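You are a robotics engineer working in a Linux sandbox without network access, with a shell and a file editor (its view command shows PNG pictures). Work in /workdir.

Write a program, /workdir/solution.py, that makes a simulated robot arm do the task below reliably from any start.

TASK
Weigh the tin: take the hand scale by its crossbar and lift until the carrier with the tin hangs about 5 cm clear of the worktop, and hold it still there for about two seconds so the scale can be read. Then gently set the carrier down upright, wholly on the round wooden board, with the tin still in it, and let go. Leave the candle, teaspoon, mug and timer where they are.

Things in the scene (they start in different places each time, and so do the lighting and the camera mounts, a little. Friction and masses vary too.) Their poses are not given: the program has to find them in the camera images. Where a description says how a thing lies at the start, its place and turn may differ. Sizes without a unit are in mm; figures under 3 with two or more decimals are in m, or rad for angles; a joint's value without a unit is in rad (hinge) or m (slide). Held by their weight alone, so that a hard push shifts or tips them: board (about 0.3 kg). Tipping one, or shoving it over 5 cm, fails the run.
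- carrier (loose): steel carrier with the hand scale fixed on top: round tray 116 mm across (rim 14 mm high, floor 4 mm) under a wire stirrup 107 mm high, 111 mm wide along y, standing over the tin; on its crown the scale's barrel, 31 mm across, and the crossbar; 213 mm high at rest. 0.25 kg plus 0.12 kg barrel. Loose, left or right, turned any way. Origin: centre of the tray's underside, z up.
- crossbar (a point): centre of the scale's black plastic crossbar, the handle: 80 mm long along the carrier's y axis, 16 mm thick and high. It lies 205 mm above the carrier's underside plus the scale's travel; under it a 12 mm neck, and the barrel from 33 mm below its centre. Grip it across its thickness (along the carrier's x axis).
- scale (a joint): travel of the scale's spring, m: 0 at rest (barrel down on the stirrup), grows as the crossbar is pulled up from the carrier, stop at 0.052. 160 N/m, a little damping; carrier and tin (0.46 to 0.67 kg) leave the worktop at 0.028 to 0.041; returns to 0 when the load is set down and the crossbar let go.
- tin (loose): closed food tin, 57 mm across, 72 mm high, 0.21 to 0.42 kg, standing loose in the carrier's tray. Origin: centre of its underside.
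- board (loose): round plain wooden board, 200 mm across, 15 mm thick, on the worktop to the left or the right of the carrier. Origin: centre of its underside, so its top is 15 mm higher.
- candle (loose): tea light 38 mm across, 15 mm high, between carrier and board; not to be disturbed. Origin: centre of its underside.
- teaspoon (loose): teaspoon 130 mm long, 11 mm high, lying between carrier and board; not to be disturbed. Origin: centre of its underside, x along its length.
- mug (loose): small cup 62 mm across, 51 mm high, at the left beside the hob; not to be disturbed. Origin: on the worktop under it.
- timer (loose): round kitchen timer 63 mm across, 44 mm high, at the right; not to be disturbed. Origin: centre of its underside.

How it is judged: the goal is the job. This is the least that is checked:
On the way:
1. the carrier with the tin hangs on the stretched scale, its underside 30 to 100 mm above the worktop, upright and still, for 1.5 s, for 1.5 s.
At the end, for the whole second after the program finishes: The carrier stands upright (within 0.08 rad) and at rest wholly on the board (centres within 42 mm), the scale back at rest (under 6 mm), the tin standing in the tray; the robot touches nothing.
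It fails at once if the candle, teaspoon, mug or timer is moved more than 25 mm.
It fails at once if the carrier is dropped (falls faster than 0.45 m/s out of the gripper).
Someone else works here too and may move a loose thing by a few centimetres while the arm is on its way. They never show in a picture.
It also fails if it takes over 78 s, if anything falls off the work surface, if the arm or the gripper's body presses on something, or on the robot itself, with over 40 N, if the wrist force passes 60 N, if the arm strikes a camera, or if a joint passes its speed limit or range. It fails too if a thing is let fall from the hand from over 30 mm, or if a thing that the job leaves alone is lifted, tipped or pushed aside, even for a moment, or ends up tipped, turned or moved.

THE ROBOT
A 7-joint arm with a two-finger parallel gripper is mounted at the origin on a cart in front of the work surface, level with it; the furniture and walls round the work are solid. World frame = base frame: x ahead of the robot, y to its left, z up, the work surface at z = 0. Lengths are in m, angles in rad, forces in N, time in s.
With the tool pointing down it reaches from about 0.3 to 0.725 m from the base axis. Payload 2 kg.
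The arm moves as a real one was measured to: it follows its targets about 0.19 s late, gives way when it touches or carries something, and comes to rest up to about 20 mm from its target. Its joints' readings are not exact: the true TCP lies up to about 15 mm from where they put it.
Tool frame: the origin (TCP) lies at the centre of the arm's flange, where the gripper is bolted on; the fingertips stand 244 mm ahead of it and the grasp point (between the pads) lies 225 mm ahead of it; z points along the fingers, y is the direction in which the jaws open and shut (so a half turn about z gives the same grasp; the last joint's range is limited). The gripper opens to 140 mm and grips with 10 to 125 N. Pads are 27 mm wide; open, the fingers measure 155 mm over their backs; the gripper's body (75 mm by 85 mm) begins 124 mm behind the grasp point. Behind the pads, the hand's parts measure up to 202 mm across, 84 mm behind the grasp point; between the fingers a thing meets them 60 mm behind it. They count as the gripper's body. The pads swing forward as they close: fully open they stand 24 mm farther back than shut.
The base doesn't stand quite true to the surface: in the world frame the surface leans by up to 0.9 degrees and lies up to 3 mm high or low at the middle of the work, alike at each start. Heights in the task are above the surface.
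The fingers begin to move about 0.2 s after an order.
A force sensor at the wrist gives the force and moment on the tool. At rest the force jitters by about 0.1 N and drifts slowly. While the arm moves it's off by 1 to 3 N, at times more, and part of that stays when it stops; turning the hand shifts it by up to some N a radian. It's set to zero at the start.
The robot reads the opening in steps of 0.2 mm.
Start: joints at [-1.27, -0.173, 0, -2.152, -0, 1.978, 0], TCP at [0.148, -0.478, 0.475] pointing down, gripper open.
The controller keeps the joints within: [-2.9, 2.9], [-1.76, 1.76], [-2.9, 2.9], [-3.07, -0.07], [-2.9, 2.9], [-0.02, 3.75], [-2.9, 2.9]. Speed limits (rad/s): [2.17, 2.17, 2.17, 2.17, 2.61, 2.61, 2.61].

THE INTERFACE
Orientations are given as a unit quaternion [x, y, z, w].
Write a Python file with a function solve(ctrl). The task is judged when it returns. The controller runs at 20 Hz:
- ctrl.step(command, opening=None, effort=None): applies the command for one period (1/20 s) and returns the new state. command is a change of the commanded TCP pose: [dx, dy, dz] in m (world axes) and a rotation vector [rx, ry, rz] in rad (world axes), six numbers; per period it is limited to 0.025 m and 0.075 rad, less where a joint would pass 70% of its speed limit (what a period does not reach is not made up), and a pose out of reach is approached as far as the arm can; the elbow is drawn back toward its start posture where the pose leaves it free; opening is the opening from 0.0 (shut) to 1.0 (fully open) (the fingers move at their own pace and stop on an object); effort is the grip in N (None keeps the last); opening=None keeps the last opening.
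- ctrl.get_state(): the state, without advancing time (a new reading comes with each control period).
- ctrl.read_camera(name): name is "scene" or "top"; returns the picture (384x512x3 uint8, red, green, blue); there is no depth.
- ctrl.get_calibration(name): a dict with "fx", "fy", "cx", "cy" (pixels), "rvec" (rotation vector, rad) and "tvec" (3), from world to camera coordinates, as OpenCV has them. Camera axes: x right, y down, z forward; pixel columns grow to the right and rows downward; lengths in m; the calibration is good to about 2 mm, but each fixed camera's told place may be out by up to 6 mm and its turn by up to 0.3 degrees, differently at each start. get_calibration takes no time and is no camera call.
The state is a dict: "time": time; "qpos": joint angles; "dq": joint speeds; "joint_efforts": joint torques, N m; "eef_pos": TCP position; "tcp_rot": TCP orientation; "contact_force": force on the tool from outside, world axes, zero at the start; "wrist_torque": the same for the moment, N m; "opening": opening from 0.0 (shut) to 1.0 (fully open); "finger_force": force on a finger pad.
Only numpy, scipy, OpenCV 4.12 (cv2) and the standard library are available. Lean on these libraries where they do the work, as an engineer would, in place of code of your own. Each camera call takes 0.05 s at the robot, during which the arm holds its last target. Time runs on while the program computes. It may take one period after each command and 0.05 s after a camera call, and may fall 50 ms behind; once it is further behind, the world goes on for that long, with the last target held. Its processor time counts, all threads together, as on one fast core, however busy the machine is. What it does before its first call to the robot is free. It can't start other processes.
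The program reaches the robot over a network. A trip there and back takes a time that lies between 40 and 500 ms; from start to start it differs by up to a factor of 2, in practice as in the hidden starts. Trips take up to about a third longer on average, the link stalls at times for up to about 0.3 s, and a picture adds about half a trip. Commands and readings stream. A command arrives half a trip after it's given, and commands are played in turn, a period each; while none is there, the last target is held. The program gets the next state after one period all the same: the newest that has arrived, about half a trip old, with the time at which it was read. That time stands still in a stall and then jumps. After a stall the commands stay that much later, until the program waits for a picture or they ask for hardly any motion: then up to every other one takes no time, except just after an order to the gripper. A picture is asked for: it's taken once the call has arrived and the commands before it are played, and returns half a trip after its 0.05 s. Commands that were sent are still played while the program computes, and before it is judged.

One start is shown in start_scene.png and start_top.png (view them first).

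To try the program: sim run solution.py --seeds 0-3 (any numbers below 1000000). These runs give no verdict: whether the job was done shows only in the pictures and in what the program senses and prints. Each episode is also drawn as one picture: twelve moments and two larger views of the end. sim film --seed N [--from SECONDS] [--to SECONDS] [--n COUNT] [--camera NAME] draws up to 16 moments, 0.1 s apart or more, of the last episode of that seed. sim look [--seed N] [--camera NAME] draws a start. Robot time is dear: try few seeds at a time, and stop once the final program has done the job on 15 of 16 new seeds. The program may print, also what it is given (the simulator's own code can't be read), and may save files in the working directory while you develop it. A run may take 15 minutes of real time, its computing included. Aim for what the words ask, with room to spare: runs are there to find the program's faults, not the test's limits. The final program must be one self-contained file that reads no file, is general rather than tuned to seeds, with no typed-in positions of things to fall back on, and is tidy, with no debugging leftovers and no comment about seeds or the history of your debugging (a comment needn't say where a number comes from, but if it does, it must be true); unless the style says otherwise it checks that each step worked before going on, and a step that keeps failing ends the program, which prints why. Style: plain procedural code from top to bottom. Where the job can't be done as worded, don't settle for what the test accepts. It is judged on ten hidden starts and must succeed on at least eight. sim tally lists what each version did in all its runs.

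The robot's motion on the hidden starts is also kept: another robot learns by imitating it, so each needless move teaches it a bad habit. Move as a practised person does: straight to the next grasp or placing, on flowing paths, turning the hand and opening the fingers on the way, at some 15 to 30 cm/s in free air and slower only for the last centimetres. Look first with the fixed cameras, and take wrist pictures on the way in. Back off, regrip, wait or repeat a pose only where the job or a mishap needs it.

View /workdir/start_scene.png

View /workdir/start_top.png

```bash
cd /workdir; ls -la; sim --help; sim run --help; sim look --help; sim film --help; python -V; nproc
```

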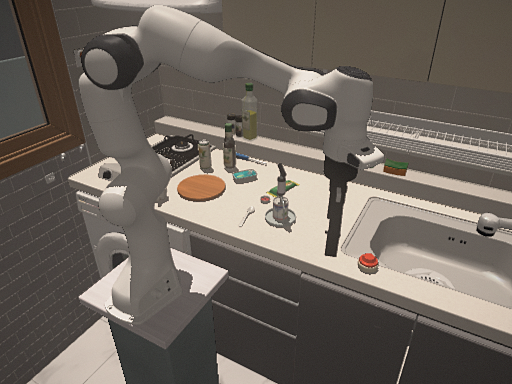

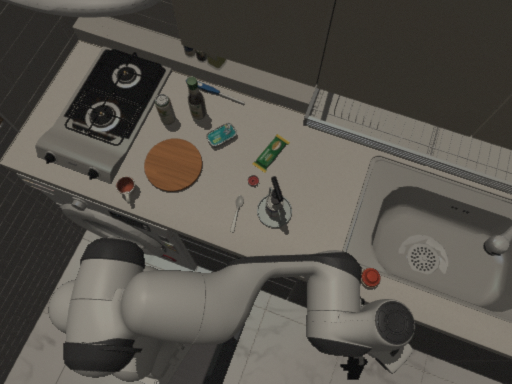

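```text
total 600
drwxr-xr-x  3 agent agent   4096 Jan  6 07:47 .
drwxr-xr-x 23 root  root    4096 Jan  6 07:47 ..
drwxr-xr-x  2 agent agent   4096 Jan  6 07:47 pics
-rw-r--r--  1 agent agent 321535 Jan  1  1970 start_scene.png
-rw-r--r--  1 agent agent 276626 Jan  1  1970 start_top.png
usage: sim [-h] {run,look,film,tally} ...

positional arguments:
  {run,look,film,tally}

options:
  -h, --help            show this help message and exit
usage: sim run [-h] [--seeds SEEDS] [--film] program

positional arguments:
  program

options:
  -h, --help     show this help message and exit
  --seeds SEEDS
  --film
usage: sim look [-h] [--seed SEED] [--camera CAMERA]

options:
  -h, --help       show this help message and exit
  --seed SEED
  --camera CAMERA
usage: sim film [-h] [--seed SEED] [--from START] [--to STOP] [--n N]
                [--camera CAMERA]

options:
  -h, --help       show this help message and exit
  --seed SEED
  --from START
  --to STOP
  --n N
  --camera CAMERA
Python 3.13.15
4
```

```bash
cd /workdir; sim look --seed 1; sim look --seed 2 --camera top; ls pics; sim tally
```

```text
picture: /workdir/pics/look_1.png
picture: /workdir/pics/look_2.png
look_1.png
look_2.png
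no runs yet
```

View /workdir/pics/look_1.png

View /workdir/pics/look_2.png

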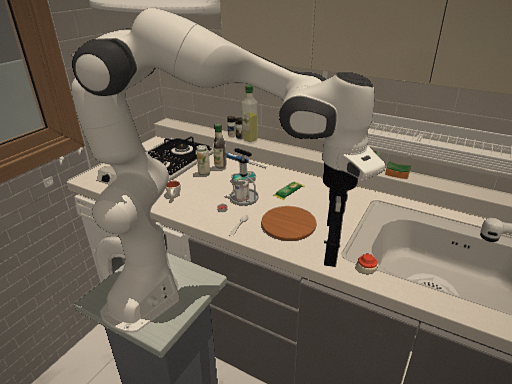

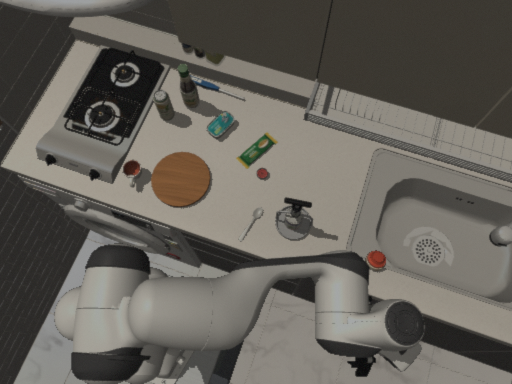

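```bash
cd /workdir; mkdir -p data; cat > grab.py <<'E'
import numpy as np, pickle, os, time
def solve(ctrl):
    d={}
    d['s0']=ctrl.get_state()
    for n in ('top','scene'):
        d[n]=ctrl.read_camera(n); d['cal_'+n]=ctrl.get_calibration(n)
        print(n,ctrl.get_state()['time'],d['cal_'+n])
    d['top2']=ctrl.read_camera('top')
    print(ctrl.get_state())
    k=len(os.listdir('/workdir/data'))
    pickle.dump(d,open('/workdir/data/g%02d_%d.pk'%(k,os.getpid()),'wb'))
E
sim run grab.py --seeds 0-3; ls data
```

```text
seed 0: ran (2.24 s)
  peaks (forces smoothed over 0.04 s; joint_speed as a share of its limit): {'wrist_N': 0.05, 'joint_speed': 0.0}
  printed:
    top 0.2083 {'fx': 440.0968345490252, 'fy': 440.0968345490252, 'cx': 256.60288632070683, 'cy': 191.46195109141155, 'rvec': array([ 2.33115383, -1.61342449,  0.29665153]), 'tvec': array([-0.26290879,  0.43580182,  1.29772663])}
    scene 0.5667 {'fx': 389.03780377658427, 'fy': 389.03780377658427, 'cx': 263.33530486811844, 'cy': 184.75758725033967, 'rvec': array([ 1.85243569, -1.13224803,  0.60898987]), 'tvec': array([-0.32463512,  0.29755339,  1.15845345])}
    {'time': 0.8583, 'qpos': array([-1.26999846e+00, -1.70628815e-01,  5.15706093e-06, -2.15260798e+00,
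           -1.87258882e-06,  1.97842292e+00, -1.85890512e-05]), 'dq': array([ 0.00145844,  0.00011275, -0.00015972,  0.0030557 , -0.00369173,
            0.0019235 , -0.00237926]), 'joint_efforts': array([ 1.98392969e-01, -2.63107514e+01, -5.77270922e-04,  2.42025857e+01,
            6.37711472e-01,  2.61245503e+00, -5.34072188e-02]), 'eef_pos': array([ 0.14821216, -0.47777044,  0.47328258]), 'tcp_rot': array([ 0.80507812, -0.59316613, -0.00143228, -0.0010537 ]), 'contact_force': array([-0.00900117, -0.26383051,  0.07055581]), 'wrist_torque': array([-0.00287249,  0.00400626, -0.00440371]), 'finger_force': 0.0, 'opening': 0.9999428571428571}
seed 1: ran (2.25 s)
  peaks (forces smoothed over 0.04 s; joint_speed as a share of its limit): {'wrist_N': 0.05, 'joint_speed': 0.0}
  printed:
    top 0.2167 {'fx': 440.0968345490252, 'fy': 440.0968345490252, 'cx': 256.60288632070683, 'cy': 191.46195109141155, 'rvec': array([ 2.32798406, -1.64890976,  0.26845264]), 'tvec': array([-0.25768427,  0.40514684,  1.30616709])}
    scene 0.5583 {'fx': 389.03780377658427, 'fy': 389.03780377658427, 'cx': 263.33530486811844, 'cy': 184.75758725033967, 'rvec': array([ 1.86720445, -1.1053434 ,  0.62739127]), 'tvec': array([-0.32480174,  0.30761205,  1.13842547])}
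    {'time': 0.8583, 'qpos': array([-1.26999272e+00, -1.70638668e-01,  2.90649683e-07, -2.15262058e+00,
            9.43418420e-06,  1.97841242e+00,  6.51924874e-06]), 'dq': array([-6.94427549e-04, -2.14828600e-03, -1.45626127e-03, -2.78110734e-05,
            3.45461829e-03, -6.50412304e-03,  1.80743518e-03]), 'joint_efforts': array([ 1.77579179e-01, -2.63234392e+01,  2.27488564e-02,  2.41697655e+01,
            6.85823537e-01,  2.62963439e+00, -2.40657558e-02]), 'eef_pos': array([ 0.14821175, -0.4777655 ,  0.47328064]), 'tcp_rot': array([ 0.80506961, -0.59317766, -0.0014343 , -0.00106212]), 'contact_force': array([-0.10521211, -0.0175295 , -0.00104378]), 'wrist_torque': array([-0.00612458,  0.00227253, -0.00372442]), 'finger_force': 0.0, 'opening': 0.9999428571428571}
seed 2: ran (2.15 s)
  peaks (forces smoothed over 0.04 s; joint_speed as a share of its limit): {'wrist_N': 0.05, 'joint_speed': 0.0}
  printed:
    top 0.1917 {'fx': 440.0968345490252, 'fy': 440.0968345490252, 'cx': 256.60288632070683, 'cy': 191.46195109141155, 'rvec': array([ 2.31435085, -1.64013545,  0.28062786]), 'tvec': array([-0.25841022,  0.42397514,  1.33152093])}
    scene 0.4583 {'fx': 389.03780377658427, 'fy': 389.03780377658427, 'cx': 263.33530486811844, 'cy': 184.75758725033967, 'rvec': array([ 1.87681121, -1.10506592,  0.62949202]), 'tvec': array([-0.33506259,  0.28889318,  1.16641358])}
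    {'time': 0.775, 'qpos': array([-1.26999223e+00, -1.70617844e-01, -1.04761297e-06, -2.15262029e+00,
           -5.07189616e-06,  1.97841909e+00, -8.01563924e-06]), 'dq': array([ 7.77094357e-04,  1.36389623e-03,  2.64574137e-05,  2.60633007e-04,
            6.08372276e-04, -2.26376394e-03, -2.62554529e-03]), 'joint_efforts': array([ 1.54084506e-01, -2.63165636e+01, -1.06762054e-02,  2.41899464e+01,
            6.57139637e-01,  2.61588194e+00, -4.72542656e-02]), 'eef_pos': array([ 0.14821154, -0.47776943,  0.47327094]), 'tcp_rot': array([ 0.80507538, -0.59316981, -0.00144375, -0.00106098]), 'contact_force': array([-0.00621627, -0.08349729,  0.07941752]), 'wrist_torque': array([ 0.00284947, -0.00460563, -0.00183999]), 'finger_force': 0.0, 'opening': 0.9999428571428571}
seed 3: ran (2.29 s)
  peaks (forces smoothed over 0.04 s; joint_speed as a share of its limit): {'wrist_N': 0.05, 'joint_speed': 0.0}
  printed:
    top 0.2333 {'fx': 440.0968345490252, 'fy': 440.0968345490252, 'cx': 256.60288632070683, 'cy': 191.46195109141155, 'rvec': array([ 2.3576821 , -1.59364567,  0.27557465]), 'tvec': array([-0.27437979,  0.41131205,  1.32745768])}
    scene 0.575 {'fx': 389.03780377658427, 'fy': 389.03780377658427, 'cx': 263.33530486811844, 'cy': 184.75758725033967, 'rvec': array([ 1.89508607, -1.06603984,  0.63784228]), 'tvec': array([-0.32494052,  0.29514219,  1.15897895])}
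    {'time': 0.9, 'qpos': array([-1.26998919e+00, -1.70622876e-01,  1.42499748e-05, -2.15261756e+00,
           -1.00201687e-05,  1.97841594e+00,  5.05488393e-06]), 'dq': array([-0.00053569,  0.00302204, -0.0013817 ,  0.00044489, -0.00247413,
            0.0038667 ,  0.00055646]), 'joint_efforts': array([ 1.89409328e-01, -2.63306417e+01, -6.44529709e-03,  2.42019362e+01,
            6.61843471e-01,  2.63439788e+00, -2.69432453e-02]), 'eef_pos': array([ 0.14822009, -0.47776621,  0.47327447]), 'tcp_rot': array([ 0.80507746, -0.59316699, -0.00144403, -0.00105672]), 'contact_force': array([-0.07227894,  0.06333834,  0.06285031]), 'wrist_torque': array([-0.00116496, -0.00093855, -0.00373993]), 'finger_force': 0.0, 'opening': 0.9999428571428571}
4 run
g00_910.pk
g01_909.pk
g02_906.pk
g03_905.pk
```

```bash
cd /workdir; sed -i "s/^        print(n.*//; s/^    print(ctrl.*//" grab.py; sim run grab.py --seeds 4-15 | tail -3; ls data; cat > view.py <<'E'
import pickle,glob,cv2,numpy as np
fs=sorted(glob.glob('data/g*.pk'))
for cam in('top','scene'):
    tiles=[]
    for f in fs:
        d=pickle.load(open(f,'rb'));c=d['cal_'+cam]
        R=cv2.Rodrigues(c['rvec'])[0]
        if f==fs[0]:print(cam,-R.T@c['tvec'],R[2])
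        im=d[cam]
        t=im[100:270,120:350] if cam=='top' else im[115:255,150:340]
        tiles.append(cv2.resize(t,(690,510),interpolation=cv2.INTER_CUBIC)[:,:,::-1])
    for k in range(0,16,6):
        tt=(tiles[k:k+6]+[0*tiles[0]]*6)[:6]
        cv2.imwrite(f'pics/{cam}_{k}.png',np.vstack([np.hstack(tt[:3]),np.hstack(tt[3:])]))
print(np.std(d['top'].astype(float)-d['top2']))
E
python view.py
```

```text
seed 15: ran (2.4 s)
  peaks (forces smoothed over 0.04 s; joint_speed as a share of its limit): {'wrist_N': 0.05, 'joint_speed': 0.0}
12 run
g00_910.pk
g01_909.pk
g02_906.pk
g03_905.pk
g04_963.pk
g05_961.pk
g06_962.pk
g07_964.pk
g08_999.pk
g09_993.pk
g10_996.pk
g11_1002.pk
g12_1025.pk
g13_1031.pk
g14_1028.pk
g15_1034.pk
top [ 0.03350655 -0.2750247   1.393814  ] [ 0.32167613  0.12215559 -0.93893689]
scene [-0.5844705  -0.70235746  0.84931448] [ 0.75124877  0.41297101 -0.51485943]
1.3185735459958365
```

View /workdir/pics/top_0.png

View /workdir/pics/scene_0.png

View /workdir/pics/top_6.png

View /workdir/pics/scene_6.png

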